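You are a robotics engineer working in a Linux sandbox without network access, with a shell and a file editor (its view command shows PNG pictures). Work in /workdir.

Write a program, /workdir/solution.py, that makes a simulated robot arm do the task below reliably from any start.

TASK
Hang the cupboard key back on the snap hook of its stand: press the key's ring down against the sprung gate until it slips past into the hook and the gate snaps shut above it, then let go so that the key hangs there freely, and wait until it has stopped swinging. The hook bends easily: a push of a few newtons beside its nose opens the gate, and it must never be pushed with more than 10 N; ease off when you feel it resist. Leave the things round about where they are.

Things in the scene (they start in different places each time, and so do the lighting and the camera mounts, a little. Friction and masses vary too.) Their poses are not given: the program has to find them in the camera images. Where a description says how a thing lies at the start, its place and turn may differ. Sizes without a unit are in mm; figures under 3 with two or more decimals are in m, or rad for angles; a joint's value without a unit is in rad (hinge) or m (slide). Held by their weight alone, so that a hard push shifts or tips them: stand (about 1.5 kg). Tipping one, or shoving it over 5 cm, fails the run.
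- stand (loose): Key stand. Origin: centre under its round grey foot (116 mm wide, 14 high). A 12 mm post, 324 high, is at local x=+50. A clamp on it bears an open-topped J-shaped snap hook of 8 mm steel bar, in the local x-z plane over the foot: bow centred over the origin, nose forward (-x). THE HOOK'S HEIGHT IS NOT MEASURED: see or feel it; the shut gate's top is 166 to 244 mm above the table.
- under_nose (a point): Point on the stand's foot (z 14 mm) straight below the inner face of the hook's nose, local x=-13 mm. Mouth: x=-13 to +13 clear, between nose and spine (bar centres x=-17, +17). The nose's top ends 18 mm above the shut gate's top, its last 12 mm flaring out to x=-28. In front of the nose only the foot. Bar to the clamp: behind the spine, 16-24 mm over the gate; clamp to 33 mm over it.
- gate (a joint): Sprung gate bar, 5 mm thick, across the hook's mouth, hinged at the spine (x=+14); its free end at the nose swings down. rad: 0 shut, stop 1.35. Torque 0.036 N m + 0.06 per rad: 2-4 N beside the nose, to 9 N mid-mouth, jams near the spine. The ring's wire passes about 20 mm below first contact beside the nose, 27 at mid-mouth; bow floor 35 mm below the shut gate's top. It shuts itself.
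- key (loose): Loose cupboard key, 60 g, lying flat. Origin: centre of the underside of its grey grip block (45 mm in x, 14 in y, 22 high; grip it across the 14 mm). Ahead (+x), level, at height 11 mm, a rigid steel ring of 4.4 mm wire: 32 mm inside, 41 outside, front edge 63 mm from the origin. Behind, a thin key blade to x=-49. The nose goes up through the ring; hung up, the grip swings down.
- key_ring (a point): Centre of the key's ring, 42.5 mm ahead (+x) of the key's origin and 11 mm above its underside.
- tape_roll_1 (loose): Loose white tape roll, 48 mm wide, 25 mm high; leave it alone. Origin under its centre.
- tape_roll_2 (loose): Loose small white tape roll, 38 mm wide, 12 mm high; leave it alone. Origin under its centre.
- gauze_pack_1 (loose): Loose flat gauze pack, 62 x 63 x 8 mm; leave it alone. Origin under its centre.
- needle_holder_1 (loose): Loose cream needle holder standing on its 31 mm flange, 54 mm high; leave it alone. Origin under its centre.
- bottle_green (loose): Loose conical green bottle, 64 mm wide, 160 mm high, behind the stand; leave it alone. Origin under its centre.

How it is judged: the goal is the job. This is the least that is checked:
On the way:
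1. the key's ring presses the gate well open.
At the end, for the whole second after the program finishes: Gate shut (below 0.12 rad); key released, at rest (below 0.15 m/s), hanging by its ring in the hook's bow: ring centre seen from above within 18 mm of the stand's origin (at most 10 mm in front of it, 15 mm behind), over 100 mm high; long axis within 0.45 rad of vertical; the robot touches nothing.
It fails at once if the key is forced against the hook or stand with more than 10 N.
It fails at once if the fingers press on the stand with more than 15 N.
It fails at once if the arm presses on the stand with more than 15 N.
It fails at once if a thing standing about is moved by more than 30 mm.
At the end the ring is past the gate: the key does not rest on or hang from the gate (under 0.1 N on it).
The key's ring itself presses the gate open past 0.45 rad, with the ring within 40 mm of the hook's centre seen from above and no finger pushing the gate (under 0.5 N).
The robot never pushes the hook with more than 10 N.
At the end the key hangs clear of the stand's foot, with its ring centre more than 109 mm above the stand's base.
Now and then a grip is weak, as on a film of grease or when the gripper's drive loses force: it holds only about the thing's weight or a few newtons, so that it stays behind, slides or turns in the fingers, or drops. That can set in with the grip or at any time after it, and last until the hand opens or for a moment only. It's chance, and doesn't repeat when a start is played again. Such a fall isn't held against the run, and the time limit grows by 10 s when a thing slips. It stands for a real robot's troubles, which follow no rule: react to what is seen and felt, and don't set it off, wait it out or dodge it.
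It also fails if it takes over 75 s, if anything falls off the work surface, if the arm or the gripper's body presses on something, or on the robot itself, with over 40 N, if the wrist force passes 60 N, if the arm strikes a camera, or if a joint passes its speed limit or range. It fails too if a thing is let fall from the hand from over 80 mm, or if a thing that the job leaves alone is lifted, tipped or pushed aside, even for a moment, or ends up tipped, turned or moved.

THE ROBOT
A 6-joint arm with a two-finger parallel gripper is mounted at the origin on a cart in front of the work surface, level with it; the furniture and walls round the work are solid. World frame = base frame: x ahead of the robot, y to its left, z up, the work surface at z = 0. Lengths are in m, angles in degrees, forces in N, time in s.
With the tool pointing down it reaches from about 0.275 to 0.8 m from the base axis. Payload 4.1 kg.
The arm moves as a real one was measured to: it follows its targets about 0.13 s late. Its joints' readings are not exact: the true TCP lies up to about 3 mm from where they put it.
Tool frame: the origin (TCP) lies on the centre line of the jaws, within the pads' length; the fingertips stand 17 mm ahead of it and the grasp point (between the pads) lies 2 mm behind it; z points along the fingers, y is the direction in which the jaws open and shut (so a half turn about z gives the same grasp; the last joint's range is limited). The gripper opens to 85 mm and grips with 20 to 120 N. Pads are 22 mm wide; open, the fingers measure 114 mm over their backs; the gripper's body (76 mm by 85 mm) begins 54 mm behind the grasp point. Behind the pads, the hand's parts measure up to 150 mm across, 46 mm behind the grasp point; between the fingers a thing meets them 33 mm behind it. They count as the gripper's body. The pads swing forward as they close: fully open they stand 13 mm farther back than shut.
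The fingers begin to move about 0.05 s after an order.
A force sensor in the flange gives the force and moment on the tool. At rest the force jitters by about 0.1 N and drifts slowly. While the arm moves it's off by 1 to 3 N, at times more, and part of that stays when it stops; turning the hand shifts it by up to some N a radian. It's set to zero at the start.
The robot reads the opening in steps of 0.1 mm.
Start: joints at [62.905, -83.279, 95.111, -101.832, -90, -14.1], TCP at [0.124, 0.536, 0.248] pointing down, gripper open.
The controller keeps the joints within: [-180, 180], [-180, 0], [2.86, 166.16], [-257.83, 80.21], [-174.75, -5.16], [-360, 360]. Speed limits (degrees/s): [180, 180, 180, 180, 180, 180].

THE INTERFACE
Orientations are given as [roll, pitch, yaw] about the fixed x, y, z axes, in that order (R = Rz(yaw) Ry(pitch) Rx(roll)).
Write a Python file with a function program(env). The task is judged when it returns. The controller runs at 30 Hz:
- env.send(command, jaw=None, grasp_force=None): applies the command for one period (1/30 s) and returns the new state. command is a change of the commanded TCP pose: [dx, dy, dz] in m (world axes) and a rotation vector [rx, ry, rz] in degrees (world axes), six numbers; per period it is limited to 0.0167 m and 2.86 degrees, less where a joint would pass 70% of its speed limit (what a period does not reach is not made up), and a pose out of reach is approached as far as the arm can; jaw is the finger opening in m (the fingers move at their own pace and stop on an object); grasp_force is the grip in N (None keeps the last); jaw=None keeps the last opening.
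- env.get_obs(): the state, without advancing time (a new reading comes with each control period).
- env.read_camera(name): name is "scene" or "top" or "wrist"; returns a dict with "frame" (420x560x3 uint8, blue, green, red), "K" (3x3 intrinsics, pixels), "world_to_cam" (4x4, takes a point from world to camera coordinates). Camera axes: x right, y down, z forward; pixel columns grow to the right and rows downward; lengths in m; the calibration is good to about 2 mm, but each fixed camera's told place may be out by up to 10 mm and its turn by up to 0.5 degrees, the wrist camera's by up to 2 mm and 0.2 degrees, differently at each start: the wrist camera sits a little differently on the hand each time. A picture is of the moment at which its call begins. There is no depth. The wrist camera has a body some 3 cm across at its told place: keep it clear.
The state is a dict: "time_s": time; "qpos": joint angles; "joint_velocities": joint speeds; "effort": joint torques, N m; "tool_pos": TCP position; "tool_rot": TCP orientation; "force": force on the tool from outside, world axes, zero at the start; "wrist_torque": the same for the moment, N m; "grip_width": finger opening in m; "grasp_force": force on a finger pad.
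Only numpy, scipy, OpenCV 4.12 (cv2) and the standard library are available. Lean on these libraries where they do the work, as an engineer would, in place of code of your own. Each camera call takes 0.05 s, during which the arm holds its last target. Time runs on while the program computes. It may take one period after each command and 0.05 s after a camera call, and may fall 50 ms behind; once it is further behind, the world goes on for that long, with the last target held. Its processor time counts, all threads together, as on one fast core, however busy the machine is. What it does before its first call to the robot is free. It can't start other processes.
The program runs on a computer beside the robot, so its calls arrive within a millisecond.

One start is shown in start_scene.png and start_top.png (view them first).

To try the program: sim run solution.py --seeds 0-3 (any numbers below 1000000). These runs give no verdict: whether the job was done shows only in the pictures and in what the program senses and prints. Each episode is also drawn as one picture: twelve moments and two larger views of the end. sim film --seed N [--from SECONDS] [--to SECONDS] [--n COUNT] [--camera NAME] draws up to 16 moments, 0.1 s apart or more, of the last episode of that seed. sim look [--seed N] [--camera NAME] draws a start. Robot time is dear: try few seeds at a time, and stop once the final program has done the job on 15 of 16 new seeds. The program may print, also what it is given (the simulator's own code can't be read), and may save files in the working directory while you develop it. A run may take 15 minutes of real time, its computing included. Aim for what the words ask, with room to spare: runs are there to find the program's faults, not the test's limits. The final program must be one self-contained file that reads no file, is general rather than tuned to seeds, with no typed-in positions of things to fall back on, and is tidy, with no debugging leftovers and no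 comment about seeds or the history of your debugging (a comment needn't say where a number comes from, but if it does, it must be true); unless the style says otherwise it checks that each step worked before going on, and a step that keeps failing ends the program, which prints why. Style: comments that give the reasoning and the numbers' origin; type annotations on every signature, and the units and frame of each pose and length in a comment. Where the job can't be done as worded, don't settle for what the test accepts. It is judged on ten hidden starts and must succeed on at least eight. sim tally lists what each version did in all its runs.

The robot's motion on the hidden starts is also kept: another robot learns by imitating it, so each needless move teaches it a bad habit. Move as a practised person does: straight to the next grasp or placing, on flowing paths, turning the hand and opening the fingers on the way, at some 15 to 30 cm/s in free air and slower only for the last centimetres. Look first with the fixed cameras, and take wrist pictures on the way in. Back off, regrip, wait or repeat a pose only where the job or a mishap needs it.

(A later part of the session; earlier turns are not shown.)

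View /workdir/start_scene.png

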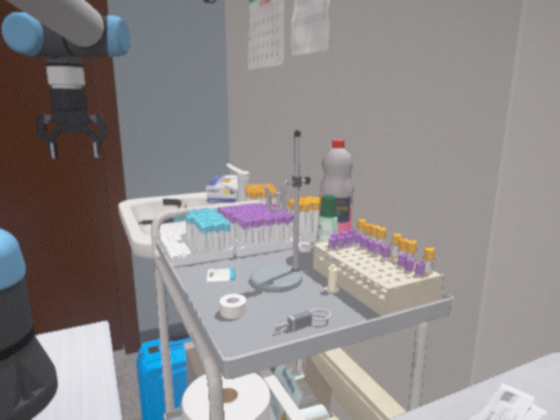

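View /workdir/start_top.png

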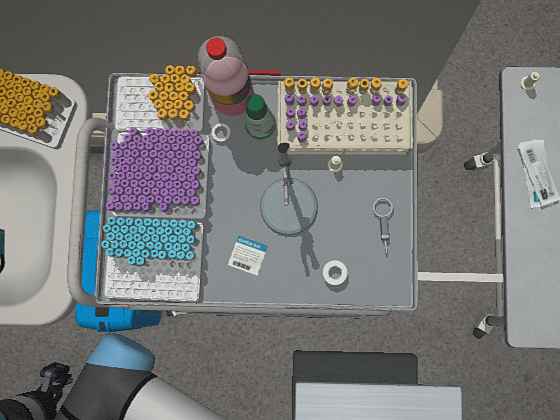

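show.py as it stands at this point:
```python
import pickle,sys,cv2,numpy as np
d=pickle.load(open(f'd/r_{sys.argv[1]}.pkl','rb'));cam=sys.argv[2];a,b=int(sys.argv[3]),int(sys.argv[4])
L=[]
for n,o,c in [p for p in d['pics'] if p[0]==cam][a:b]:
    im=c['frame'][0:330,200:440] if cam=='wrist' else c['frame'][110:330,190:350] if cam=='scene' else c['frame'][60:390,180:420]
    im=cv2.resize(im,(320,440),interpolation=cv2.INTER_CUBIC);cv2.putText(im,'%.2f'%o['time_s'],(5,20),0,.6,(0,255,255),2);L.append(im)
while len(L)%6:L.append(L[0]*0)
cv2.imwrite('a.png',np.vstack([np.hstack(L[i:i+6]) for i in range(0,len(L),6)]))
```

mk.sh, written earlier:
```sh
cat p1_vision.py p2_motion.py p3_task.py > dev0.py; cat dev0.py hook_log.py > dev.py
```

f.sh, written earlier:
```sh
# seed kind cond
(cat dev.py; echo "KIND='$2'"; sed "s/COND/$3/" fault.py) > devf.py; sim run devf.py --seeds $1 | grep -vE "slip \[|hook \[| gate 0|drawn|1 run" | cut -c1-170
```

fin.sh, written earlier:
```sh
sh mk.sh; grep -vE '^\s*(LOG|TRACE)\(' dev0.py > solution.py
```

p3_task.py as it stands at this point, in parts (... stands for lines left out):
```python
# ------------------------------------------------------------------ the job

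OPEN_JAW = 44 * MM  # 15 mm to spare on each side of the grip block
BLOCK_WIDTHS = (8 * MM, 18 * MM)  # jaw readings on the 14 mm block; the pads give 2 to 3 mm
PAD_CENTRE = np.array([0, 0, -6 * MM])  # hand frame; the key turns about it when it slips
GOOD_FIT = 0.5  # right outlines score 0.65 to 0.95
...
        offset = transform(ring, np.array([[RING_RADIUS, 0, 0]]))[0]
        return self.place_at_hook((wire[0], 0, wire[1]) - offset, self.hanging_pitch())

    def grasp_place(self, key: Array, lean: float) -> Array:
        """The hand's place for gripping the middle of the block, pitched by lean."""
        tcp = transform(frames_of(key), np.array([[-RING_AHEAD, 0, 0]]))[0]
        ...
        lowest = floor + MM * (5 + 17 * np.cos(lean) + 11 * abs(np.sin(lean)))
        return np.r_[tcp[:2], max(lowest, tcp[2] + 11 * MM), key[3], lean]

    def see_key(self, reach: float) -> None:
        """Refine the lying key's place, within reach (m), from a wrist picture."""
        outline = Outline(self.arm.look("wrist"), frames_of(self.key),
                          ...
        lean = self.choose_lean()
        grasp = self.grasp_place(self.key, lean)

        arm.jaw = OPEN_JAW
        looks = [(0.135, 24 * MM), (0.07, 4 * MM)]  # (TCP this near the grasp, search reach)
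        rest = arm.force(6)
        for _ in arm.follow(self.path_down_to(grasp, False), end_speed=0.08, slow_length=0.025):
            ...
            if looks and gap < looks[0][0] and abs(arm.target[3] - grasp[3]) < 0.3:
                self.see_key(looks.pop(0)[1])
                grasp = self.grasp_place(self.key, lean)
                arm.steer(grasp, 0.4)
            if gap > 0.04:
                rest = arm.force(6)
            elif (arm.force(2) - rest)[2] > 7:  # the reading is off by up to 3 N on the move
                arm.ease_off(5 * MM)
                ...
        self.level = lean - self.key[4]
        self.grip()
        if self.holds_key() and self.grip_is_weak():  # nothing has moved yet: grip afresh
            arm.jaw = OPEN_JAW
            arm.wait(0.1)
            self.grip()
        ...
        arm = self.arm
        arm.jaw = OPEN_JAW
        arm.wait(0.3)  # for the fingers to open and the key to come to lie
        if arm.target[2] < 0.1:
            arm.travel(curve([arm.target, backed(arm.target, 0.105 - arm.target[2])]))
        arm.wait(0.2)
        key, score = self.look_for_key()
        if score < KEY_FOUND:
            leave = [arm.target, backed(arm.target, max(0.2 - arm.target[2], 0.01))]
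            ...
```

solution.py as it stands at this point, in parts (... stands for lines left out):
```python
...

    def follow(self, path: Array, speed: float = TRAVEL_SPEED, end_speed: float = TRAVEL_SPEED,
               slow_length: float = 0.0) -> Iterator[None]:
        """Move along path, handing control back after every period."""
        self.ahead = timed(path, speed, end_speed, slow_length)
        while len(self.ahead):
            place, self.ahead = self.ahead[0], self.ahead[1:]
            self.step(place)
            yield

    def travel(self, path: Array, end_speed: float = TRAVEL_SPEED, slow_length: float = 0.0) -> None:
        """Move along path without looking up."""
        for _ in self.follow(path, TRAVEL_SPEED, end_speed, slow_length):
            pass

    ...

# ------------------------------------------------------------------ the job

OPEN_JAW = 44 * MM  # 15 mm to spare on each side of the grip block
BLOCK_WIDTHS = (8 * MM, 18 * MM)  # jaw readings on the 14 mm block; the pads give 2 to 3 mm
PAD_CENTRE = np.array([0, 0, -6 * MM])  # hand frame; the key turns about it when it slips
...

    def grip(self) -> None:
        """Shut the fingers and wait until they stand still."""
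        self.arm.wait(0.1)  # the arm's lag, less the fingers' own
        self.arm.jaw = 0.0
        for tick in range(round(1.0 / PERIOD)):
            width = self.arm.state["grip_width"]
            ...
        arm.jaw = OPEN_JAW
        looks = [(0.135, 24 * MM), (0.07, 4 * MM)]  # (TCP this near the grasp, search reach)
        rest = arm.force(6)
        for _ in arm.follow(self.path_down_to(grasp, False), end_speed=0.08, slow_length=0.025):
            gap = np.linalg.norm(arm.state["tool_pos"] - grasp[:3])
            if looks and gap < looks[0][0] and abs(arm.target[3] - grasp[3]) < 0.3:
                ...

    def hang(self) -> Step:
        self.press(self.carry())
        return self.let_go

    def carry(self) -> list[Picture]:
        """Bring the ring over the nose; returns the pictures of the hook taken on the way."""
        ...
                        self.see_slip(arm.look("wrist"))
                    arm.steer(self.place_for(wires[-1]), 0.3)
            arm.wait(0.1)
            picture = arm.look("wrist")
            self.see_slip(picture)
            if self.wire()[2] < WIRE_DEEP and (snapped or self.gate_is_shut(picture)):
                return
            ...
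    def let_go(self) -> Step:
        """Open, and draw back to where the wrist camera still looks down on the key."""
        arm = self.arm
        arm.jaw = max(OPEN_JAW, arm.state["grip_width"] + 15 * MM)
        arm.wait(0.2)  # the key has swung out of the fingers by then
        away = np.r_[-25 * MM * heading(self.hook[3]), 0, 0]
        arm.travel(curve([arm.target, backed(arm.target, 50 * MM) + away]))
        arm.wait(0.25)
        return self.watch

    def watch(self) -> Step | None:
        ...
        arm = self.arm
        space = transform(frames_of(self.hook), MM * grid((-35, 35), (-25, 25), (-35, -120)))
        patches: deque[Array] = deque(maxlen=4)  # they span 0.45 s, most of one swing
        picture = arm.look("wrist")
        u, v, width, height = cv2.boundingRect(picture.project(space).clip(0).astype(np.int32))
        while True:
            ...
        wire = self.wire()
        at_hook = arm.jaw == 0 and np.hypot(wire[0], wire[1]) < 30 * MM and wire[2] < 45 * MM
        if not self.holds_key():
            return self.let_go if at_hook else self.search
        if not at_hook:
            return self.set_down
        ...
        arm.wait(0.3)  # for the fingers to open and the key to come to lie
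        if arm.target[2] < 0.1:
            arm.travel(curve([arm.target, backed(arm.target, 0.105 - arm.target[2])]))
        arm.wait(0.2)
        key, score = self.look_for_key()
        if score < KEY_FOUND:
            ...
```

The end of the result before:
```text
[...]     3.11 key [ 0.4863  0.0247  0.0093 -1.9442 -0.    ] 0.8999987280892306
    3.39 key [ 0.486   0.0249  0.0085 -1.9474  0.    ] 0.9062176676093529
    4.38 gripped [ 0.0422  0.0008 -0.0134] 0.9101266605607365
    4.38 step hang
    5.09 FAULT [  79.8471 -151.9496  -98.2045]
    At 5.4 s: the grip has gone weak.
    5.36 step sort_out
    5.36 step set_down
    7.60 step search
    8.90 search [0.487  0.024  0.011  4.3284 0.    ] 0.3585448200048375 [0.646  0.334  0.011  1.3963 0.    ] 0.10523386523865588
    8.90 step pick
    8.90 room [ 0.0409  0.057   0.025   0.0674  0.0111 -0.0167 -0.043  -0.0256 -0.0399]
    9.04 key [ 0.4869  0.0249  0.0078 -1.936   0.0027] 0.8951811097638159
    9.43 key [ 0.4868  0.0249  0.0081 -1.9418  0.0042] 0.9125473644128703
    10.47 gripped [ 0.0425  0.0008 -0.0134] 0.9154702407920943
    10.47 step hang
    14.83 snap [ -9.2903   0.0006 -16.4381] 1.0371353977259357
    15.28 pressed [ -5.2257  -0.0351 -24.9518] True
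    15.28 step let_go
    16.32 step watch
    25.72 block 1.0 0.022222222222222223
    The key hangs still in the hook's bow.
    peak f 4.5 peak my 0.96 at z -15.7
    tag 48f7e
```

```bash
cd /workdir; python3 - <<'E'
s=open('p3_task.py').read()
def rep(a,b):
    global s
    assert a in s,a
    s=s.replace(a,b)
def between(a,b,new):
    global s
    i=s.index(a);j=s.index(b,i);s=s[:i]+new+s[j:]
between("    def grasp_place","    def see_key",'''    def opening_beside_foot(self, key: Array) -> float | None:
        """The widest jaw opening (m) with which the fingertips come down clear of the foot."""
        for opening in (OPEN_JAW, 34 * MM, 25 * MM):
            # A fingertip is 22 mm wide; 8 mm are allowed for its thickness.
            tips = grid(span(11 * MM, 11 * MM) - RING_AHEAD, span(1, 2 / 2) * (opening / 2 + 8 * MM), [0])
            from_stand = np.linalg.norm(transform(frames_of(key), tips)[:, :2] - self.hook[:2], axis=1)
            if from_stand.min() > FOOT_RADIUS + 2 * MM:
                return opening
        return None

    def grasp_place(self, key: Array, lean: float) -> Array:
        """The hand's place for gripping the middle of the block, pitched by lean."""
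        tcp = transform(frames_of(key), np.array([[-RING_AHEAD, 0, 0]]))[0]
        # The fingertips, 17 mm ahead of the TCP, stay 5 mm above the table or 3 above the
        # foot; the corner of a leaning pad, 11 mm from its middle, dips further.
        tips = 5 * MM if self.opening_beside_foot(key) else FOOT_HEIGHT + 3 * MM
        lowest = tips + 17 * MM * np.cos(lean) + 11 * MM * abs(np.sin(lean))
        return np.r_[tcp[:2], max(lowest, tcp[2] + 11 * MM), key[3], lean]

'''.replace("span(1, 2 / 2) * (opening / 2 + 8 * MM)","(-back, 0, back)").replace("            tips = grid(","            back = opening / 2 + 8 * MM\n            tips = grid("))
rep('''                arm.steer(grasp, 0.4)
''','''                arm.steer(grasp, 0.4)
                arm.jaw = self.opening_beside_foot(self.key) or OPEN_JAW
''')
rep('''            arm.jaw = OPEN_JAW
            arm.wait(0.1)
''','''            arm.jaw = NARROW_JAW
            arm.wait(0.1)
''')
rep("(OPEN_JAW, 34 * MM, 25 * MM)","(OPEN_JAW, 34 * MM, NARROW_JAW)")
rep("BLOCK_WIDTHS = (","NARROW_JAW = 25 * MM  # 5 mm to spare, for tight places\nBLOCK_WIDTHS = (")
rep('''        arm.jaw = OPEN_JAW
        arm.wait(0.3)''','''        arm.jaw = max(arm.jaw, NARROW_JAW)  # no wider while the fingers may be beside the foot
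        arm.wait(0.3)''')
rep('''        if arm.target[2] < 0.1:
            arm.travel(curve([arm.target, backed(arm.target, 0.105 - arm.target[2])]))
''','''        if arm.target[2] < 0.1:
            arm.travel(curve([arm.target, backed(arm.target, 0.105 - arm.target[2])]))
        arm.jaw = OPEN_JAW
''')
open('p3_task.py','w').write(s)
E
sed -i 's/\.0137,20/.01387,20/' fault.py; sh mk.sh; sh f.sh 18 drop 'z>0.11' | tee o.txt; grep -q Traceback o.txt || sh f.sh 21 loose 'w[2]<20 and abs(w[0])<15 and abs(w[1])<5'
```

```text
seed 18: ran (25.12 s, 0.37 s of it while the program computed)
  peaks (forces smoothed over 0.04 s; joint_speed as a share of its limit): {'wrist_N': 45.56, 'joint_speed': 0.35}
  printed:
    0.10 coarse [ 0.446   0.187   0.2405 -0.3665  0.    ] [0.526  0.033  0.011  5.5152 0.    ] 0.3152024602628043
    0.10 step pick
    0.10 room [ 0.0437  0.054   0.0318  0.0562  0.0222  0.0148 -0.0036 -0.0088  0.0055]
    3.12 key [ 0.5231  0.0267  0.0136 -0.6882 -0.    ] 0.9458792739419091
    3.41 key [ 0.5232  0.0266  0.014  -0.6892  0.    ] 0.9471315138686569
    4.39 gripped [ 0.0426 -0.0001 -0.0085] 0.850076806573658
    4.39 step hang
    5.17 FAULT [ 100.1768 -118.7925 -138.8775]
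    At 5.3 s: the key is not between the fingers.
    5.30 step sort_out
    5.30 step search
    5.90 search [0.42   0.07   0.011  5.1313 0.    ] 0.4239524488079435 [0.549  0.169  0.011  6.0737 0.    ] 0.11416325195745881
    5.90 step pick
    5.90 room [0.0174 0.0283 0.0088 0.0306 0.0036 0.0008 0.0098 0.0259 0.023 ]
    6.35 key [ 0.421   0.0698  0.0142 -1.1624 -0.0001] 0.9230945563498183
    7.03 key [ 0.4208  0.0697  0.0144 -1.1576  0.0009] 0.92103595636649
    8.02 gripped [ 0.0427 -0.0001 -0.0206] 0.8516883684167258
    8.02 step hang
    12.47 snap [ -9.2706  -0.0199 -17.1202] 0.9629777056942603
    12.88 pressed [ -5.3874   0.2526 -25.5933] True
    12.88 step let_go
    13.92 step watch
    23.77 block 1.0 0.0
    The key hangs still in the hook's bow.
    peak f 4.4 peak my 0.89 at z -16.3
    tag d3916
seed 21: ran (31.69 s, 0.39 s of it while the program computed)
  peaks (forces smoothed over 0.04 s; joint_speed as a share of its limit): {'wrist_N': 9.75, 'joint_speed': 0.26}
  printed:
    0.10 coarse [ 0.502   0.155   0.212  -0.3491  0.    ] [0.488  0.025  0.011  5.4803 0.    ] 0.5087887817596202
    0.10 step pick
    0.10 room [0.0438 0.0474 0.0392 0.0476 0.0368 0.0363 0.0414 0.0514 0.0457]
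    2.86 key [ 0.4777  0.0184  0.0109 -0.7896  0.    ] 0.9527345943413719
    3.14 key [ 0.478   0.0185  0.0115 -0.7928 -0.    ] 0.9294971553045693
    4.12 gripped [ 0.0427  0.0001 -0.0115] 0.9092846092929798
    4.12 step hang
    6.79 FAULT [-8.4937 -0.0018 19.5545]
    At 8.1 s: the key has slipped in the fingers.
    8.11 step sort_out
    8.89 step set_down
    11.26 step search
    12.56 search [0.481  0.016  0.011  5.5152 0.    ] 0.4758890300769114 [0.595  0.104  0.011  1.9199 0.    ] 0.08693980805992277
    12.56 step pick
    12.56 room [0.0464 0.0498 0.0417 0.05   0.0392 0.0386 0.0434 0.0531 0.0481]
    12.64 key [ 0.4804  0.0166  0.0094 -0.7799 -0.0001] 0.9328870302928072
    13.06 key [ 0.4802  0.0166  0.0101 -0.7801 -0.0006] 0.9109162421495384
    14.11 gripped [ 0.0429  0.0003 -0.0112] 0.8988014830052709
    14.11 step hang
    18.23 snap [ -9.309    0.0121 -16.5215] 0.9319583647529748
    18.68 pressed [ -5.342   -0.0518 -25.2628] True
    18.68 step let_go
    19.71 step watch
    30.31 block 1.0 0.0
    The key hangs still in the hook's bow.
    peak f 5.7 peak my 0.87 at z -15.7
    tag 9e208
```

```bash
cd /workdir; python3 -c "
import pickle,numpy as np
np.set_printoptions(precision=3,suppress=True,linewidth=150)
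d=pickle.load(open('d/r_d3916.pkl','rb'))
for o in d['log']:
  if 7.35<o['time_s']<8.4 or np.linalg.norm(o['force'])>6: print(round(o['time_s'],2),o['tool_pos'],o['force'].round(1),o['wrist_torque'].round(2),round(o['grip_width'],4),round(o['grasp_force']))
"; python3 show.py d3916 wrist 2 8
```

View /workdir/a.png

```text
2.91 [0.487 0.069 0.195] [6.6 1.3 2. ] [-0.08 -0.11 -0.13] 0.044 0
4.28 [0.49  0.054 0.022] [-2.1 -1.3 17.2] [ 0.02  1.24 -0.13] 0.0133 22
4.31 [0.491 0.054 0.022] [2.  0.3 6.1] [ 0.13  0.32 -0.11] 0.0115 99
4.34 [0.491 0.054 0.022] [1.8 0.5 6.8] [ 0.14  0.32 -0.11] 0.0115 99
4.5 [0.491 0.054 0.022] [2.3 0.6 6.6] [ 0.11  0.27 -0.1 ] 0.0115 99
7.37 [0.404 0.109 0.052] [ 4.  -0.9 -0.5] [ 0.02 -0.02 -0.12] 0.044 0
7.4 [0.404 0.109 0.049] [ 4.5 -0.2 -0.5] [-0.01 -0.01 -0.16] 0.044 0
7.43 [0.404 0.109 0.047] [ 4.  -0.3  0.8] [-0.   -0.01 -0.13] 0.044 0
7.47 [0.404 0.109 0.044] [5.1 0.3 1.7] [ 0.03 -0.02 -0.14] 0.044 0
7.5 [0.404 0.109 0.041] [ 4.6 -0.5  0.2] [-0.   -0.   -0.13] 0.044 0
7.53 [0.404 0.109 0.039] [ 2.8 -0.4  9.8] [ 0.01  0.28 -0.15] 0.044 6
7.57 [0.404 0.109 0.038] [ 6.   3.8 34.2] [ 0.93  0.39 -0.24] 0.044 17
7.6 [0.405 0.109 0.037] [ 7.5  6.3 40.9] [ 1.41  0.04 -0.25] 0.044 21
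7.63 [0.406 0.109 0.037] [ 8.7  8.1 45.3] [ 1.71 -0.29 -0.25] 0.044 22
7.67 [0.406 0.109 0.037] [ 9.5  7.5 46.4] [ 1.86 -0.54 -0.25] 0.044 23
7.7 [0.407 0.109 0.037] [10.6  7.5 46.4] [ 1.79 -0.98 -0.23] 0.0426 23
7.73 [0.407 0.109 0.037] [ 6.7 -0.9  4.1] [-0.07 -0.29 -0.13] 0.038 0
7.77 [0.405 0.109 0.035] [ 3.7 -0.6 -2. ] [ 0.02  0.15 -0.16] 0.0332 0
7.8 [0.404 0.109 0.035] [ 3.8 -0.1 -0.3] [ 0.01  0.05 -0.13] 0.0283 0
7.83 [0.404 0.109 0.034] [ 4.1 -1.1  0. ] [ 0.    0.   -0.14] 0.0232 0
7.87 [0.404 0.109 0.034] [ 3.9 -0.7  0.4] [ 0.01 -0.01 -0.13] 0.0182 0
7.9 [0.404 0.109 0.034] [ 2.2 -0.   8.4] [ 0.1   0.38 -0.13] 0.0133 13
7.93 [0.404 0.109 0.034] [-1.8 -0.3 18.7] [ 0.25  1.59 -0.16] 0.0098 100
7.97 [0.404 0.109 0.034] [ 0.8 -0.7 10.7] [ 0.11  0.82 -0.15] 0.0096 98
8.12 [0.404 0.109 0.034] [ 1.1 -0.8 10.3] [ 0.14  0.72 -0.14] 0.0096 98
8.15 [0.404 0.109 0.034] [ 4.6 -0.4  0.7] [ 0.03 -0.15 -0.13] 0.0096 98
8.18 [0.404 0.109 0.035] [ 4.3 -0.1 -0.9] [ 0.01  0.01 -0.14] 0.0096 98
8.22 [0.404 0.109 0.035] [ 3.9 -0.9 -1.4] [ 0.01 -0.01 -0.13] 0.0096 98
8.25 [0.404 0.109 0.036] [ 3.6 -1.  -1. ] [ 0.02 -0.01 -0.15] 0.0096 98
8.28 [0.403 0.109 0.038] [ 4.3 -0.5 -1.9] [-0.02 -0.   -0.15] 0.0096 98
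8.32 [0.403 0.109 0.04 ] [ 3.8 -1.6 -2.1] [ 0.   -0.01 -0.16] 0.0096 98
8.35 [0.403 0.109 0.043] [ 3.6 -1.2 -2.1] [-0.04 -0.   -0.12] 0.0096 98
8.38 [0.403 0.109 0.047] [ 4.1 -1.8 -2.7] [-0.02 -0.02 -0.15] 0.0096 98
8.48 [0.401 0.11  0.063] [ 5.1 -2.5 -3.4] [-0.02 -0.09 -0.13] 0.0096 98
8.52 [0.4   0.11  0.069] [ 5.3 -2.8 -2.6] [-0.05 -0.1  -0.14] 0.0096 98
8.82 [0.356 0.129 0.128] [ 6.7 -0.7 -1.6] [-0.02 -0.06 -0.16] 0.0096 98
8.85 [0.349 0.133 0.132] [ 5.9 -0.8 -1.2] [-0.01 -0.05 -0.15] 0.0096 98
8.88 [0.341 0.136 0.135] [ 5.8 -0.8 -4.4] [-0.03 -0.03 -0.14] 0.0096 98
```

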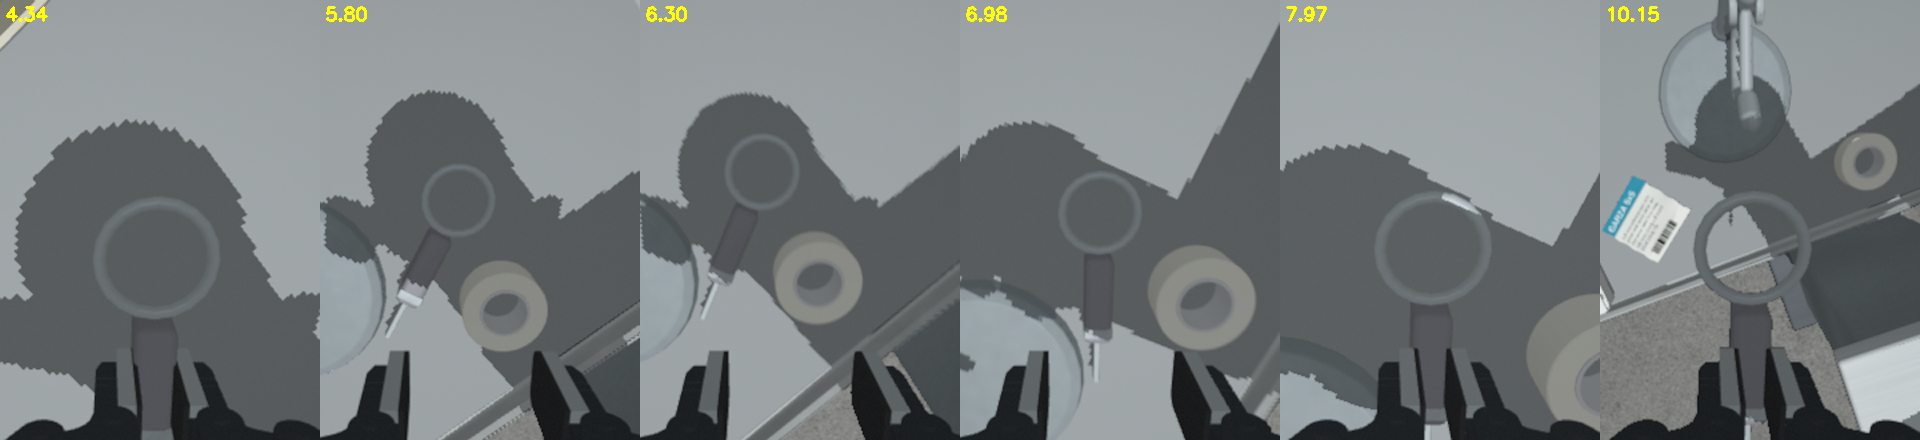

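```bash
cd /workdir; python3 - <<'E'
s=open('p3_task.py').read()
def rep(a,b):
    global s
    assert a in s,a
    s=s.replace(a,b)
def between(a,b,new):
    global s
    i=s.index(a);j=s.index(b,i);s=s[:i]+new+s[j:]
between("    def opening_beside_foot","    def see_key",'''    def grasp_place(self, key: Array, lean: float) -> Array:
        """The hand's place for gripping the middle of the block, pitched by lean."""
        tcp = transform(frames_of(key), np.array([[-RING_AHEAD, 0, 0]]))[0]
        # The fingertips, 22 mm wide, about 7 thick and 17 ahead of the TCP, stay 5 mm above
        # the table or 3 above the stand's foot; the corner of a leaning one dips further.
        corners = grid((-11 * MM, 11 * MM), np.array([-1, 1]) * (NARROW_JAW / 2 + 7 * MM), [0])
        from_stand = np.linalg.norm((transform(pose(tcp, key[3]), corners) - self.hook[:3])[:, :2], axis=1)
        tips = 5 * MM if from_stand.min() > FOOT_RADIUS + MM else FOOT_HEIGHT + 3 * MM
        lowest = tips + 17 * MM * np.cos(lean) + 11 * MM * abs(np.sin(lean))
        return np.r_[tcp[:2], max(lowest, tcp[2] + 11 * MM), key[3], lean]

''')
rep('''                arm.jaw = self.opening_beside_foot(self.key) or OPEN_JAW
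''','')
rep('''        arm.jaw = OPEN_JAW
        looks =''','''        arm.jaw = OPEN_JAW if self.home is None else NARROW_JAW
        looks =''')
rep("OPEN_JAW = 44 * MM  # 15 mm","OPEN_JAW = 38 * MM  # 12 mm")
rep("# 5 mm to spare, for tight places","# 5 mm to spare: a key that has fallen may lie close to other things")
rep('''        arm.jaw = max(arm.jaw, NARROW_JAW)  # no wider while the fingers may be beside the foot
''','''        arm.jaw = max(arm.jaw, NARROW_JAW)
''')
rep('''arm.target[2])]))
        arm.jaw = OPEN_JAW
''','''arm.target[2])]))
''')
rep('''        self.arm.wait(0.1)  # the arm's lag, less the fingers' own
''','')
rep('''        for _ in arm.follow(self.path_down_to(grasp, False), end_speed=0.08, slow_length=0.025):''',
'''        end_speed = 0.08 if self.home is None else 0.04
        for _ in arm.follow(self.path_down_to(grasp, False), TRAVEL_SPEED, end_speed, 0.025):''')
rep('''            arm.wait(0.1)
            self.grip()''','''            arm.wait(0.2)
            self.grip()''')
rep('''            arm.wait(0.1)
            picture = arm.look("wrist")
            self.see_slip''','''            picture = arm.look("wrist")
            self.see_slip''')
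rep('''                    break
            arm.wait(0.1)
''','''                    break
''')
rep('''                break
        arm.wait(0.1)
        return self.let_go''','''                break
        return self.let_go''')
rep("        arm.wait(0.25)\n        return self.watch","        arm.wait(0.15)  # the pictures to come are compared, so the camera must be still\n        return self.watch")
rep("        arm.wait(0.2)\n        key, score","        arm.wait(0.1)\n        key, score")
rep("max(OPEN_JAW, arm.state[\"grip_width\"] + 15 * MM)","arm.state[\"grip_width\"] + 30 * MM")
open('p3_task.py','w').write(s)
s=open('p2_motion.py').read()
rep('''        """Move along path, handing control back after every period."""''','''        """Move along path, handing control back after every period until the arm is there."""''')
rep('''            self.step(place)
            yield
''','''            self.step(place)
            yield
        for _ in range(3):  # the arm follows 0.13 s late
            self.step(self.target)
            yield
''')
open('p2_motion.py','w').write(s)
E
sh fin.sh; sh f.sh 18 drop 'z>0.11'; sed -n '/^# -* the job/,$p' solution.py
```

```text
seed 18: ran (9.83 s, 0.25 s of it while the program computed)
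  peaks (forces smoothed over 0.04 s; joint_speed as a share of its limit): {'wrist_N': 7.59, 'joint_speed': 0.35}
  printed:
    0.10 coarse [ 0.446   0.187   0.2405 -0.3665  0.    ] [0.526  0.033  0.011  5.5152 0.    ] 0.3152024602628043
    0.15 step pick
    0.15 room [ 0.0437  0.054   0.0318  0.0562  0.0222  0.0148 -0.0036 -0.0088  0.0055]
    3.13 key [ 0.5232  0.0268  0.0136 -0.6877 -0.    ] 0.9447902473553498
    3.42 key [ 0.5233  0.0266  0.014  -0.6896  0.    ] 0.9481895750086401
    4.37 gripped [ 0.0426 -0.0001 -0.0086] 0.8500491416482296
    4.37 step hang
    5.14 FAULT [ 100.1993 -118.8184 -138.9272]
    At 5.3 s: the key is not between the fingers.
    5.28 step sort_out
    5.28 step search
    5.78 search [0.345  0.088  0.011  5.7247 0.    ] 0.07398721759322008 [0.541 0.172 0.011 5.969 0.   ] 0.0859996138925637
    8.53 search [0.352  0.307  0.011  4.7822 0.    ] 0.02765717912842644 [0.418  0.074  0.011  4.9916 0.    ] 0.12364094449789381
    Stopped: the key has fallen where no camera finds it.
    tag d3916
# ------------------------------------------------------------------ the job

OPEN_JAW = 38 * MM  # 12 mm to spare on each side of the grip block
NARROW_JAW = 25 * MM  # 5 mm to spare: a key that has fallen may lie close to other things
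BLOCK_WIDTHS = (8 * MM, 18 * MM)  # jaw readings on the 14 mm block; the pads give 2 to 3 mm
PAD_CENTRE = np.array([0, 0, -6 * MM])  # hand frame; the key turns about it when it slips
GOOD_FIT = 0.5  # right outlines score 0.65 to 0.95
KEY_FOUND = 0.17  # find_key gave the key 0.2 to 0.7 in trial pictures, other things up to 0.15
MAX_TILT = 0.3  # rad; with the ring tilted up further, the gripper's body meets the nose
PRESS_LIMIT = 6.0  # N; the gate takes 2 to 4 N and the hook bears 10
MAX_MISHAPS = 5
DEADLINE = 72.0  # s; the job must be over within 75

# The way of the ring's front wire, as (x, z) in the hook frame, m. It comes in well
# above the nose's top (z = 18 mm) and goes down 2 mm clear of the nose's inner face,
# where the gate is lightest. The gate slips off it near z = -18 mm; from there it
# follows the bow inwards and stops some 3 mm above it.
WIRE_IN_FRONT = (-68 * MM, 38 * MM)
WIRE_ABOVE = (-8.5 * MM, 38 * MM)
WIRE_ENTRY = (-8.5 * MM, 26 * MM)
WIRE_DOWN = [(-8.5 * MM, 14 * MM), (-9 * MM, -8 * MM), (-9.2 * MM, -26 * MM)]
WIRE_IN_BOW_X = -5 * MM
AFTER_SNAP = 9 * MM  # how much further the wire goes down once the snap is felt
WIRE_DEEP = -15 * MM  # a wire below this, with the gate shut, can only be under the gate

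# The middle of the grip block, as (x, z) in the hook frame, m. It lies 61 mm below the
# wire, which rests on the bow's floor or, if the key was lost too early, on the gate,
# where the nose holds the ring out at a slant.
BLOCK_IN_BOW = (0.0, -94 * MM)
BLOCK_ON_GATE = (-29 * MM, -56 * MM)

Step = Callable[[], "Step | None"]  # does one part of the job and names the next


def backed(place: Array, distance: float) -> Array:
    """The place drawn back along the fingers by distance (m)."""
    return place + np.r_[distance * frames_of(place)[:3, 2], 0, 0]


class Job:
    """What is known about the key and the hook, and the steps that bring them together."""

    def __init__(self, env: Any) -> None:
        self.arm = Arm(env)
        top, self.scene = self.arm.look("top"), self.arm.look("scene")
        self.hook = find_hook(top, self.scene)  # place of the hook frame
        self.key, score = find_key(top)  # place of the ring frame while the key lies
        if score < KEY_FOUND / 2:  # nothing hides it yet, so the best find will do
            raise Failure("the key is not to be seen from above")
        self.start = self.arm.target  # a place from which the arm hides nothing
        self.top_error = np.zeros(5)  # add to a place seen by the top camera
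        self.gate_height = self.hook[2]  # above the table, from the side view
        self.ring_heights: list[float] = []  # of the flat key, as the wrist camera saw them
        self.home: Array | None = None  # a place where the key has lain: known to be free
        self.gripped = np.eye(4)  # the ring frame in the hand when the fingers shut
        self.slip = np.zeros(4)  # since then: (x, y, z) in m and pitch, hand axes
        self.level = 0.0  # the hand's pitch at which the gripped key is level
        self.mishaps = 0

    def run(self) -> None:
        step: Step | None = self.pick
        while step is not None:
            if self.arm.state["time_s"] > DEADLINE:
                raise Failure("the time ran out")
            try:
                step = step()
            except Mishap as mishap:
                self.count(str(mishap))
                step = self.sort_out

    def count(self, mishap: str) -> None:
        print(f"At {self.arm.state['time_s']:.1f} s: {mishap}.")
        self.mishaps += 1
        if self.mishaps > MAX_MISHAPS:
            raise Failure(f"too many mishaps; the last: {mishap}")

    # -------------------------------------------------------------- where things are

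    def in_hand(self, slips: Array) -> Array:
        """The ring frame in the hand after these slip(s)."""
        return pose(PAD_CENTRE + slips[..., :3], 0.0, slips[..., 3]) @ pose(-PAD_CENTRE) @ self.gripped

    def hanging_pitch(self) -> float:
        """At the hook the hand may lean back to level the key, but not towards the post."""
        return min(self.level, 0.0)

    def table_height(self) -> float:
        """Where the wrist camera puts the table (m): its own and the arm's error in z."""
        return float(np.mean(self.ring_heights)) - RING_HEIGHT

    def wire(self) -> Array:
        """Where the ring's front wire is now, in the hook frame (m)."""
        ring = np.linalg.inv(frames_of(self.hook)) @ self.arm.frame() @ self.in_hand(self.slip)
        return transform(ring, np.array([[RING_RADIUS, 0, 0]]))[0]

    def place_at_hook(self, tcp: Array | tuple[float, float, float], pitch: float) -> Array:
        """The hand's place, facing the hook, with the TCP at tcp (hook frame, m)."""
        return np.r_[transform(frames_of(self.hook), np.array([tcp]))[0], self.hook[3], pitch]

    def place_for(self, wire: tuple[float, float]) -> Array:
        """The hand's place that brings the front wire to (x, z) in the hook frame."""
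        ring = pose(np.zeros(3), 0.0, self.hanging_pitch()) @ self.in_hand(self.slip)
        offset = transform(ring, np.array([[RING_RADIUS, 0, 0]]))[0]
        return self.place_at_hook((wire[0], 0, wire[1]) - offset, self.hanging_pitch())

    def grasp_place(self, key: Array, lean: float) -> Array:
        """The hand's place for gripping the middle of the block, pitched by lean."""
        tcp = transform(frames_of(key), np.array([[-RING_AHEAD, 0, 0]]))[0]
        # The fingertips, 22 mm wide, about 7 thick and 17 ahead of the TCP, stay 5 mm above
        # the table or 3 above the stand's foot; the corner of a leaning one dips further.
        corners = grid((-11 * MM, 11 * MM), np.array([-1, 1]) * (NARROW_JAW / 2 + 7 * MM), [0])
        from_stand = np.linalg.norm((transform(pose(tcp, key[3]), corners) - self.hook[:3])[:, :2], axis=1)
        tips = 5 * MM if from_stand.min() > FOOT_RADIUS + MM else FOOT_HEIGHT + 3 * MM
        lowest = tips + 17 * MM * np.cos(lean) + 11 * MM * abs(np.sin(lean))
        return np.r_[tcp[:2], max(lowest, tcp[2] + 11 * MM), key[3], lean]

    def see_key(self, reach: float) -> None:
        """Refine the lying key's place, within reach (m), from a wrist picture."""
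        outline = Outline(self.arm.look("wrist"), frames_of(self.key),
                          np.vstack([RING_BARS, BLOCK_BARS]))
        # At first the key lies flat. Once it has fallen it may lean on something, though
        # a tilt must be well attested: the ring looks much the same tilted either way.
        flat = self.home is None
        heights, tilts = ([0], [0]) if flat else (np.arange(-6, 19, 6) * MM, span(0.4, 0.2))
        shifts = span(reach, 2 * MM)
        key, score = best_fit(
            [outline], frames_of, self.key + grid(shifts, shifts, heights, [0], tilts),
            np.array([1.5 * MM, 1.5 * MM, 1.5 * MM, 0.05, FIXED if flat else 0.06]),
            lambda keys: 0.2 * np.abs(keys[:, 4]))
        if score < GOOD_FIT:
            raise Mishap("the wrist camera does not find the key where it should lie")
        if flat:  # the top camera is out by nearly the same amount for the stand
            shift = np.r_[key[:2] - self.key[:2], 0, 0, 0]
            self.top_error, self.hook = self.top_error + shift, self.hook + shift
            self.ring_heights.append(key[2])
        if flat or (key[2] < RING_HEIGHT + 4 * MM and abs(key[4]) < 0.12):
            key[2], key[4] = RING_HEIGHT, 0.0  # on the table, whose height is exact
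        self.key = key

    def see_hook(self, pictures: list[Picture]) -> None:
        """Refine the hook's place from all wrist pictures of this approach together."""
        # From above, depth shows far less well than in the side view, whose height
        # therefore stands unless these pictures clearly speak against it.
        height = self.gate_height + self.table_height()
        if len(pictures) == 1:
            self.hook[2] = height
            shifts = span(15 * MM, 1.5 * MM)
            starts = self.hook + grid(shifts, shifts, [0], span(0.08, 0.04), [0])
        else:
            starts = self.hook + grid(*[span(3 * MM, MM)] * 2, span(6 * MM, 3 * MM), [0], [0])
        hook, score = best_fit(
            [Outline(p, frames_of(self.hook), HOOK_BARS, NOSE_BALL) for p in pictures],
            frames_of, starts, np.array([MM, MM, MM, 0.03, FIXED]),
            lambda hooks: np.minimum(0.015 / MM * np.abs(hooks[:, 2] - height), 0.1))
        if score < GOOD_FIT:
            raise Mishap("the wrist camera does not find the hook where it should be")
        self.hook = hook

    def see_slip(self, picture: Picture) -> None:
        """Follow the ring's pose in the hand; too much slip is a mishap."""
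        def frames(slips: Array) -> Array:
            return picture.hand @ self.in_hand(slips)

        # The ring's size tells its depth only roughly, so a change has to earn its
        # place, a slide more so than a turn: a slip is mostly a turn.
        def penalty(slips: Array) -> Array:
            change = np.abs(slips - self.slip)
            slide = change[:, :3] @ (0.02, 0.01, 0.02) / MM
            return np.minimum(slide, 0.1) + np.minimum(0.6 * change[:, 3], 0.05)

        slip, score = best_fit(
            [Outline(picture, frames(self.slip), RING_BARS, margin_px=35)], frames,
            self.slip + grid(span(6 * MM, 2 * MM), [0], (-3 * MM, 0), span(0.3, 0.03)),
            np.array([0.5 * MM, 0.4 * MM, 0.5 * MM, 0.02]), penalty)
        if score < GOOD_FIT:
            raise Mishap("the ring is no longer where it was in the fingers")
        self.slip = slip
        tilt = self.hanging_pitch() - np.arcsin(self.in_hand(slip)[2, 0])
        if abs(tilt) > MAX_TILT or np.linalg.norm(slip[:3]) > 7 * MM:
            raise Mishap("the key has slipped in the fingers")

    def holds_key(self) -> bool:
        narrowest, widest = BLOCK_WIDTHS
        return self.arm.jaw == 0 and narrowest < self.arm.state["grip_width"] < widest

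    def grip_is_weak(self) -> bool:
        """Whether the pads have had less than half their force for a quarter of a second."""
        return max(self.arm.pad_forces) < GRIP_FORCE / 2

    def check_grip(self) -> None:
        if not self.holds_key():
            raise Mishap("the key is not between the fingers")
        if self.grip_is_weak():  # the gate would turn the key instead of opening
            raise Mishap("the grip has gone weak")

    def gate_is_shut(self, picture: Picture) -> bool:
        """From close by: the camera stands 15 mm to one side, so an open gate looks askew."""
        outline = Outline(picture, frames_of(self.hook), GATE_BARS, margin_px=15)
        nearby = self.hook + grid([0], span(0.5 * MM, 0.25 * MM), [0], [0], [0])
        # In trial runs a shut gate scored about 0.8, and a well opened one under 0.5.
        return bool(outline.score(frames_of(nearby), 1.5).max() > 0.65)

    def block_seen_at(self, spots: list[tuple[float, float]]) -> list[float]:
        """Per (x, z) of the hook frame (m), the share of a hanging block's room there that
        has changed in the side view since the start."""
        change = cv2.absdiff(self.arm.look("scene").frame, self.scene.frame).max(-1)
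        frame = frames_of(self.hook)
        cap = np.array([[POST_X, 0, CAP_HEIGHT - self.gate_height]])
        self.scene.align_on_cap(transform(frame, cap)[0])
        block = grid(span(6 * MM, 3 * MM), [0], span(16 * MM, 4 * MM))
        pixels = [self.scene.project(transform(frame, block + (x, 0, z))) for x, z in spots]
        return [float(np.mean(sample(change, p) > 10)) for p in pixels]  # 10 grey levels: over noise

    # -------------------------------------------------------------- the steps

    def path_down_to(self, goal: Array, holding: bool) -> Array:
        """From here to goal, rising first if low, and coming down along the fingers."""
        here = self.arm.target
        height = np.clip(np.linalg.norm(goal[:3] - here[:3]), 0.05, 0.2)
        rise = min(goal[2] + height, 0.13) - here[2]  # the things about are up to 54 mm high
        leave = [here, backed(here, rise)] if rise > 0.02 else [here]
        arrive = [backed(goal, height), backed(goal, 0.4 * height), goal]
        return route(leave, arrive, self.hook, holding)

    def grip(self) -> None:
        """Shut the fingers and wait until they stand still."""
        self.arm.jaw = 0.0
        for tick in range(round(1.0 / PERIOD)):
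            width = self.arm.state["grip_width"]
            self.arm.wait(PERIOD)
            if tick > 3 and abs(self.arm.state["grip_width"] - width) < 0.3 * MM:
                return

    def choose_lean(self) -> float:
        """The hand leans only as far as it must to keep clear of the stand."""
        # Leaning further than 0.17 rad over the ring is the last resort: a key gripped
        # like that points too far up to be hung, and has to be moved and gripped again.
        for leans in ((0, 0.09, -0.09, 0.17, -0.17, -0.3, -0.45, -0.6, -0.75), (0.35, 0.55, 0.75)):
            places = np.array([self.grasp_place(self.key, lean) for lean in leans])
            room = clearance(places, self.hook, False)
            if room.max() > 2 * MM:
                return leans[np.argmax(room >= min(room.max(), 14 * MM))]
        raise Failure("the key lies where the hand cannot get at it for the stand")

    def pick(self) -> Step:
        """Grip the block from above, the wrist camera on the ring's side."""
        arm = self.arm
        # Of the yaws a full turn apart, take the one with the least turning there and on.
        midway = (arm.target[3] + self.hook[3]) / 2
        self.key[3] = midway + wrap(self.key[3] - midway)
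        lean = self.choose_lean()
        grasp = self.grasp_place(self.key, lean)

        arm.jaw = OPEN_JAW if self.home is None else NARROW_JAW
        looks = [(0.135, 24 * MM), (0.07, 4 * MM)]  # (TCP this near the grasp, search reach)
        rest = arm.force(6)
        end_speed = 0.08 if self.home is None else 0.04
        for _ in arm.follow(self.path_down_to(grasp, False), TRAVEL_SPEED, end_speed, 0.025):
            gap = np.linalg.norm(arm.state["tool_pos"] - grasp[:3])
            if looks and gap < looks[0][0] and abs(arm.target[3] - grasp[3]) < 0.3:
                self.see_key(looks.pop(0)[1])
                grasp = self.grasp_place(self.key, lean)
                arm.steer(grasp, 0.4)
            if gap > 0.04:
                rest = arm.force(6)
            elif (arm.force(2) - rest)[2] > 7:  # the reading is off by up to 3 N on the move
                arm.ease_off(5 * MM)
                raise Mishap("the fingers met something on the way down to the key")
        flat = self.key[2] == RING_HEIGHT
        if self.home is None or (flat and lean == 0):
            self.home = self.key.copy()
        self.level = lean - self.key[4]
        self.grip()
        if self.holds_key() and self.grip_is_weak():  # nothing has moved yet: grip afresh
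            arm.jaw = NARROW_JAW
            arm.wait(0.2)
            self.grip()
        self.check_grip()
        self.see_gripped(flat)
        if self.level < 0.2:
            return self.hang
        if np.linalg.norm(self.key[:2] - self.home[:2]) < 20 * MM:
            raise Failure("the key cannot be gripped in a way that allows hanging it")
        return self.set_down

    def see_gripped(self, flat: bool) -> None:
        """Measure the ring's pose in the hand before the key is lifted.

        It still lies as it did, so its pitch is known, and if it lies flat its height too.
        """
        picture = self.arm.look("wrist")
        lying = self.key[:3] + (0, 0, self.table_height() if flat else 0)
        expected = transform(np.linalg.inv(picture.hand), lying[None])[0]
        shifts = span(4 * MM, MM)
        centre, score = best_fit(
            [Outline(picture, frames_of(self.key), RING_BARS, margin_px=25)],
            lambda centres: picture.hand @ pose(centres, 0.0, -self.level),
            expected + grid(shifts, shifts, span(4 * MM, 2 * MM)), np.full(3, MM),
            lambda centres: flat * 0.04 / MM * np.abs((centres - expected) @ picture.hand[2, :3]))
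        if score < GOOD_FIT:
            raise Mishap("the key does not sit straight in the fingers")
        self.gripped, self.slip = pose(centre, 0.0, -self.level), np.zeros(4)

    def hang(self) -> Step:
        self.press(self.carry())
        return self.let_go

    def carry(self) -> list[Picture]:
        """Bring the ring over the nose; returns the pictures of the hook taken on the way."""
        arm = self.arm
        # From the table the key first goes up, past the things standing about.
        leave = [arm.target, backed(arm.target, 0.1)] if arm.target[2] < 0.1 else [arm.target]
        arrive = [self.place_for(wire) for wire in (WIRE_IN_FRONT, WIRE_ABOVE, WIRE_ENTRY)]
        pictures: list[Picture] = []
        # The last stretch is slow enough for a sharp picture. With 38 mm of it to go (and
        # the arm 12 mm behind) the nose is in view and not yet hidden by the ring.
        for _ in arm.follow(route(leave, arrive, self.hook, True), end_speed=0.09, slow_length=0.06):
            self.check_grip()
            if not pictures and efforts(np.vstack([arm.target, arm.ahead])).sum() < 38 * MM:
                self.look_at_hook(pictures)
                arm.steer(self.place_for(WIRE_ENTRY), 0.4)
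        self.look_at_hook(pictures)
        return pictures

    def look_at_hook(self, pictures: list[Picture]) -> None:
        pictures.append(self.arm.look("wrist"))
        self.see_slip(pictures[-1])
        self.see_hook(pictures)

    def press(self, pictures: list[Picture]) -> None:
        """Press the wire down beside the nose until the gate has snapped shut above it."""
        arm = self.arm
        rest, rest_moment = arm.force(6), arm.state["wrist_torque"]
        across = heading(self.hook[3] + np.pi / 2)
        looks = [9 * MM, -4 * MM, -11 * MM]  # wire heights at which to take a picture
        wires, peak, snapped = [WIRE_ENTRY, *WIRE_DOWN], 0.0, False
        for _ in range(3):  # again only if the key turned, or the gate sits lower than thought
            path = curve([arm.target] + [self.place_for(wire) for wire in wires])
            for _ in arm.follow(path, 0.045, 0.025, 0.036):
                self.check_grip()
                push = np.linalg.norm(arm.force(2) - rest)
                if push > PRESS_LIMIT:
                    arm.ease_off(1.5 * MM)
                    raise Mishap(f"the hook resisted with {push:.1f} N")
                # As the gate's tip passes, it pushes the wire towards the nose. The wrist
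                # moment shows that far more cleanly than the force: it climbs to between
                # 0.7 and 1.2 N m and is gone within a period or two.
                moment = (arm.state["wrist_torque"] - rest_moment) @ across
                peak = max(peak, moment)
                if not snapped and peak > 0.4 and moment < 0.3 * peak:
                    snapped, wires = True, [(WIRE_IN_BOW_X, self.wire()[2] - AFTER_SNAP)]
                    arm.steer(self.place_for(wires[-1]), 0.3)
                elif looks and self.wire()[2] < looks[0]:
                    if looks.pop(0) > 0:  # the gate is still shut, as the model has it
                        self.look_at_hook(pictures)
                    else:
                        self.see_slip(arm.look("wrist"))
                    arm.steer(self.place_for(wires[-1]), 0.3)
            picture = arm.look("wrist")
            self.see_slip(picture)
            if self.wire()[2] < WIRE_DEEP and (snapped or self.gate_is_shut(picture)):
                return
            wires, snapped = [WIRE_DOWN[-1], (-7 * MM, -30 * MM)], False
        raise Mishap("the ring did not get past the gate")

    def let_go(self) -> Step:
        """Open, and draw back to where the wrist camera still looks down on the key."""
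        arm = self.arm
        arm.jaw = arm.state["grip_width"] + 30 * MM
        arm.wait(0.2)  # the key has swung out of the fingers by then
        away = np.r_[-25 * MM * heading(self.hook[3]), 0, 0]
        arm.travel(curve([arm.target, backed(arm.target, 50 * MM) + away]))
        arm.wait(0.15)  # the pictures to come are compared, so the camera must be still
        return self.watch

    def watch(self) -> Step | None:
        """Wait until nothing moves below the hook, then see where the key has ended up."""
        arm = self.arm
        space = transform(frames_of(self.hook), MM * grid((-35, 35), (-25, 25), (-35, -120)))
        patches: deque[Array] = deque(maxlen=4)  # they span 0.45 s, most of one swing
        picture = arm.look("wrist")
        u, v, width, height = cv2.boundingRect(picture.project(space).clip(0).astype(np.int32))
        while True:
            patches.append(cv2.GaussianBlur(picture.frame[v:v + height, u:u + width], (0, 0), 2))
            # Blurred like this, still pictures differ by up to 3 grey levels.
            if len(patches) == patches.maxlen and np.ptp(np.array(patches), axis=0).max() < 10:
                break
            if arm.state["time_s"] > DEADLINE:
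                raise Failure("the key was still swinging when the time ran out")
            arm.wait(0.1)
            picture = arm.look("wrist")

        in_bow, on_gate = self.block_seen_at([BLOCK_IN_BOW, BLOCK_ON_GATE])
        if max(in_bow, on_gate) < 0.4:
            raise Mishap("the key is not on the hook")
        if on_gate > in_bow:
            self.count("the key hangs on the gate")
            return self.pull_through
        print("The key hangs still in the hook's bow.")
        return None

    # -------------------------------------------------------------- after a mishap

    def sort_out(self) -> Step:
        """Get clear, and decide from where to go on."""
        arm = self.arm
        wire = self.wire()
        at_hook = arm.jaw == 0 and np.hypot(wire[0], wire[1]) < 30 * MM and wire[2] < 45 * MM
        if not self.holds_key():
            return self.let_go if at_hook else self.search
        if not at_hook:
            return self.set_down
        if wire[2] < WIRE_DEEP and self.gate_is_shut(arm.look("wrist")):
            return self.let_go  # it is in, whatever else went wrong

        # Lift the ring off the nose, with 30 mm to spare in case the key has drooped.
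        rest = arm.force(1)
        up = arm.target + (0, 0, WIRE_ABOVE[1] + 30 * MM - wire[2], 0, 0)
        for _ in arm.follow(curve([arm.target, up]), 0.04 if wire[2] < -10 * MM else 0.12):
            if not self.holds_key():
                return self.let_go
            if (arm.force(2) - rest)[2] < -PRESS_LIMIT:  # caught under the shut gate
                arm.ease_off(-4 * MM)
                return self.let_go
        try:
            self.check_grip()
            self.see_slip(arm.look("wrist"))
        except Mishap:
            return self.set_down
        return self.hang if abs(self.slip[3]) < 0.1 else self.set_down

    def set_down(self) -> Step:
        """Lay the key where it has lain before, so that it can be gripped afresh."""
        arm = self.arm
        goal = self.grasp_place(self.home, self.level)
        if np.linalg.norm(goal[:3] - arm.target[:3]) > 10 * MM:
            rest = arm.force(6)
            # A key that has turned in the fingers may reach 63 mm below them.
            for _ in arm.follow(self.path_down_to(goal, True), end_speed=0.07, slow_length=0.055):
                if not self.holds_key():
                    break
                if arm.state["tool_pos"][2] > goal[2] + 60 * MM:
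                    rest = arm.force(6)
                elif (arm.force(2) - rest)[2] > 6:
                    arm.ease_off(0.0)
                    break
        return self.search

    def search(self) -> Step:
        """Find the lying key again: from where the hand is, or else with it out of the way."""
        arm = self.arm
        arm.jaw = max(arm.jaw, NARROW_JAW)
        arm.wait(0.3)  # for the fingers to open and the key to come to lie
        if arm.target[2] < 0.1:
            arm.travel(curve([arm.target, backed(arm.target, 0.105 - arm.target[2])]))
        arm.wait(0.1)
        key, score = self.look_for_key()
        if score < KEY_FOUND:
            leave = [arm.target, backed(arm.target, max(0.2 - arm.target[2], 0.01))]
            arm.travel(route(leave, [self.start], self.hook, False))
            key, score = self.look_for_key()
        if score < KEY_FOUND:
            raise Failure("the key has fallen where no camera finds it")
        self.key = key
        return self.pick

    def look_for_key(self) -> tuple[Array, float]:
        """The better find of the wrist camera's and the top camera's, with its score."""
        near, near_score = find_key(self.arm.look("wrist"))
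        far, far_score = find_key(self.arm.look("top"))
        return (near, near_score) if near_score > far_score else (far + self.top_error, far_score)

    def pull_through(self) -> Step:
        """Pinch the ring of a key that hangs on the gate, and draw it down past the gate."""
        arm = self.arm
        # The wire lies in the corner of gate and nose, which puts the ring's centre at
        # (x, z) = (-16, -15) mm in the hook frame. The TCP goes 3 mm short of that, and
        # leaning back by 0.65 rad keeps the hand's body and camera off the stand.
        pinch, *down = [self.place_at_hook((x * MM, 0, z * MM), -0.65)
                        for x, z in ((-19, -12), (-16, -28), (-13, -42))]
        arm.jaw = 65 * MM  # the ring is 41 mm across
        arm.travel(curve([arm.target, backed(pinch, 0.07), backed(pinch, 0.04), pinch]), 0.06, 0.03)
        self.grip()
        if not 30 * MM < arm.state["grip_width"] < 45 * MM:
            return self.let_go  # missed: look again
        rest = arm.force(2)
        for _ in arm.follow(curve([arm.target, *down]), 0.025):
            if np.linalg.norm(arm.force(2) - rest) > PRESS_LIMIT:
                arm.ease_off(1.5 * MM)
                break
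        return self.let_go


def program(env: Any) -> None:
    try:
        Job(env).run()
    except Failure as failure:
        print(f"Stopped: {failure}.")
```

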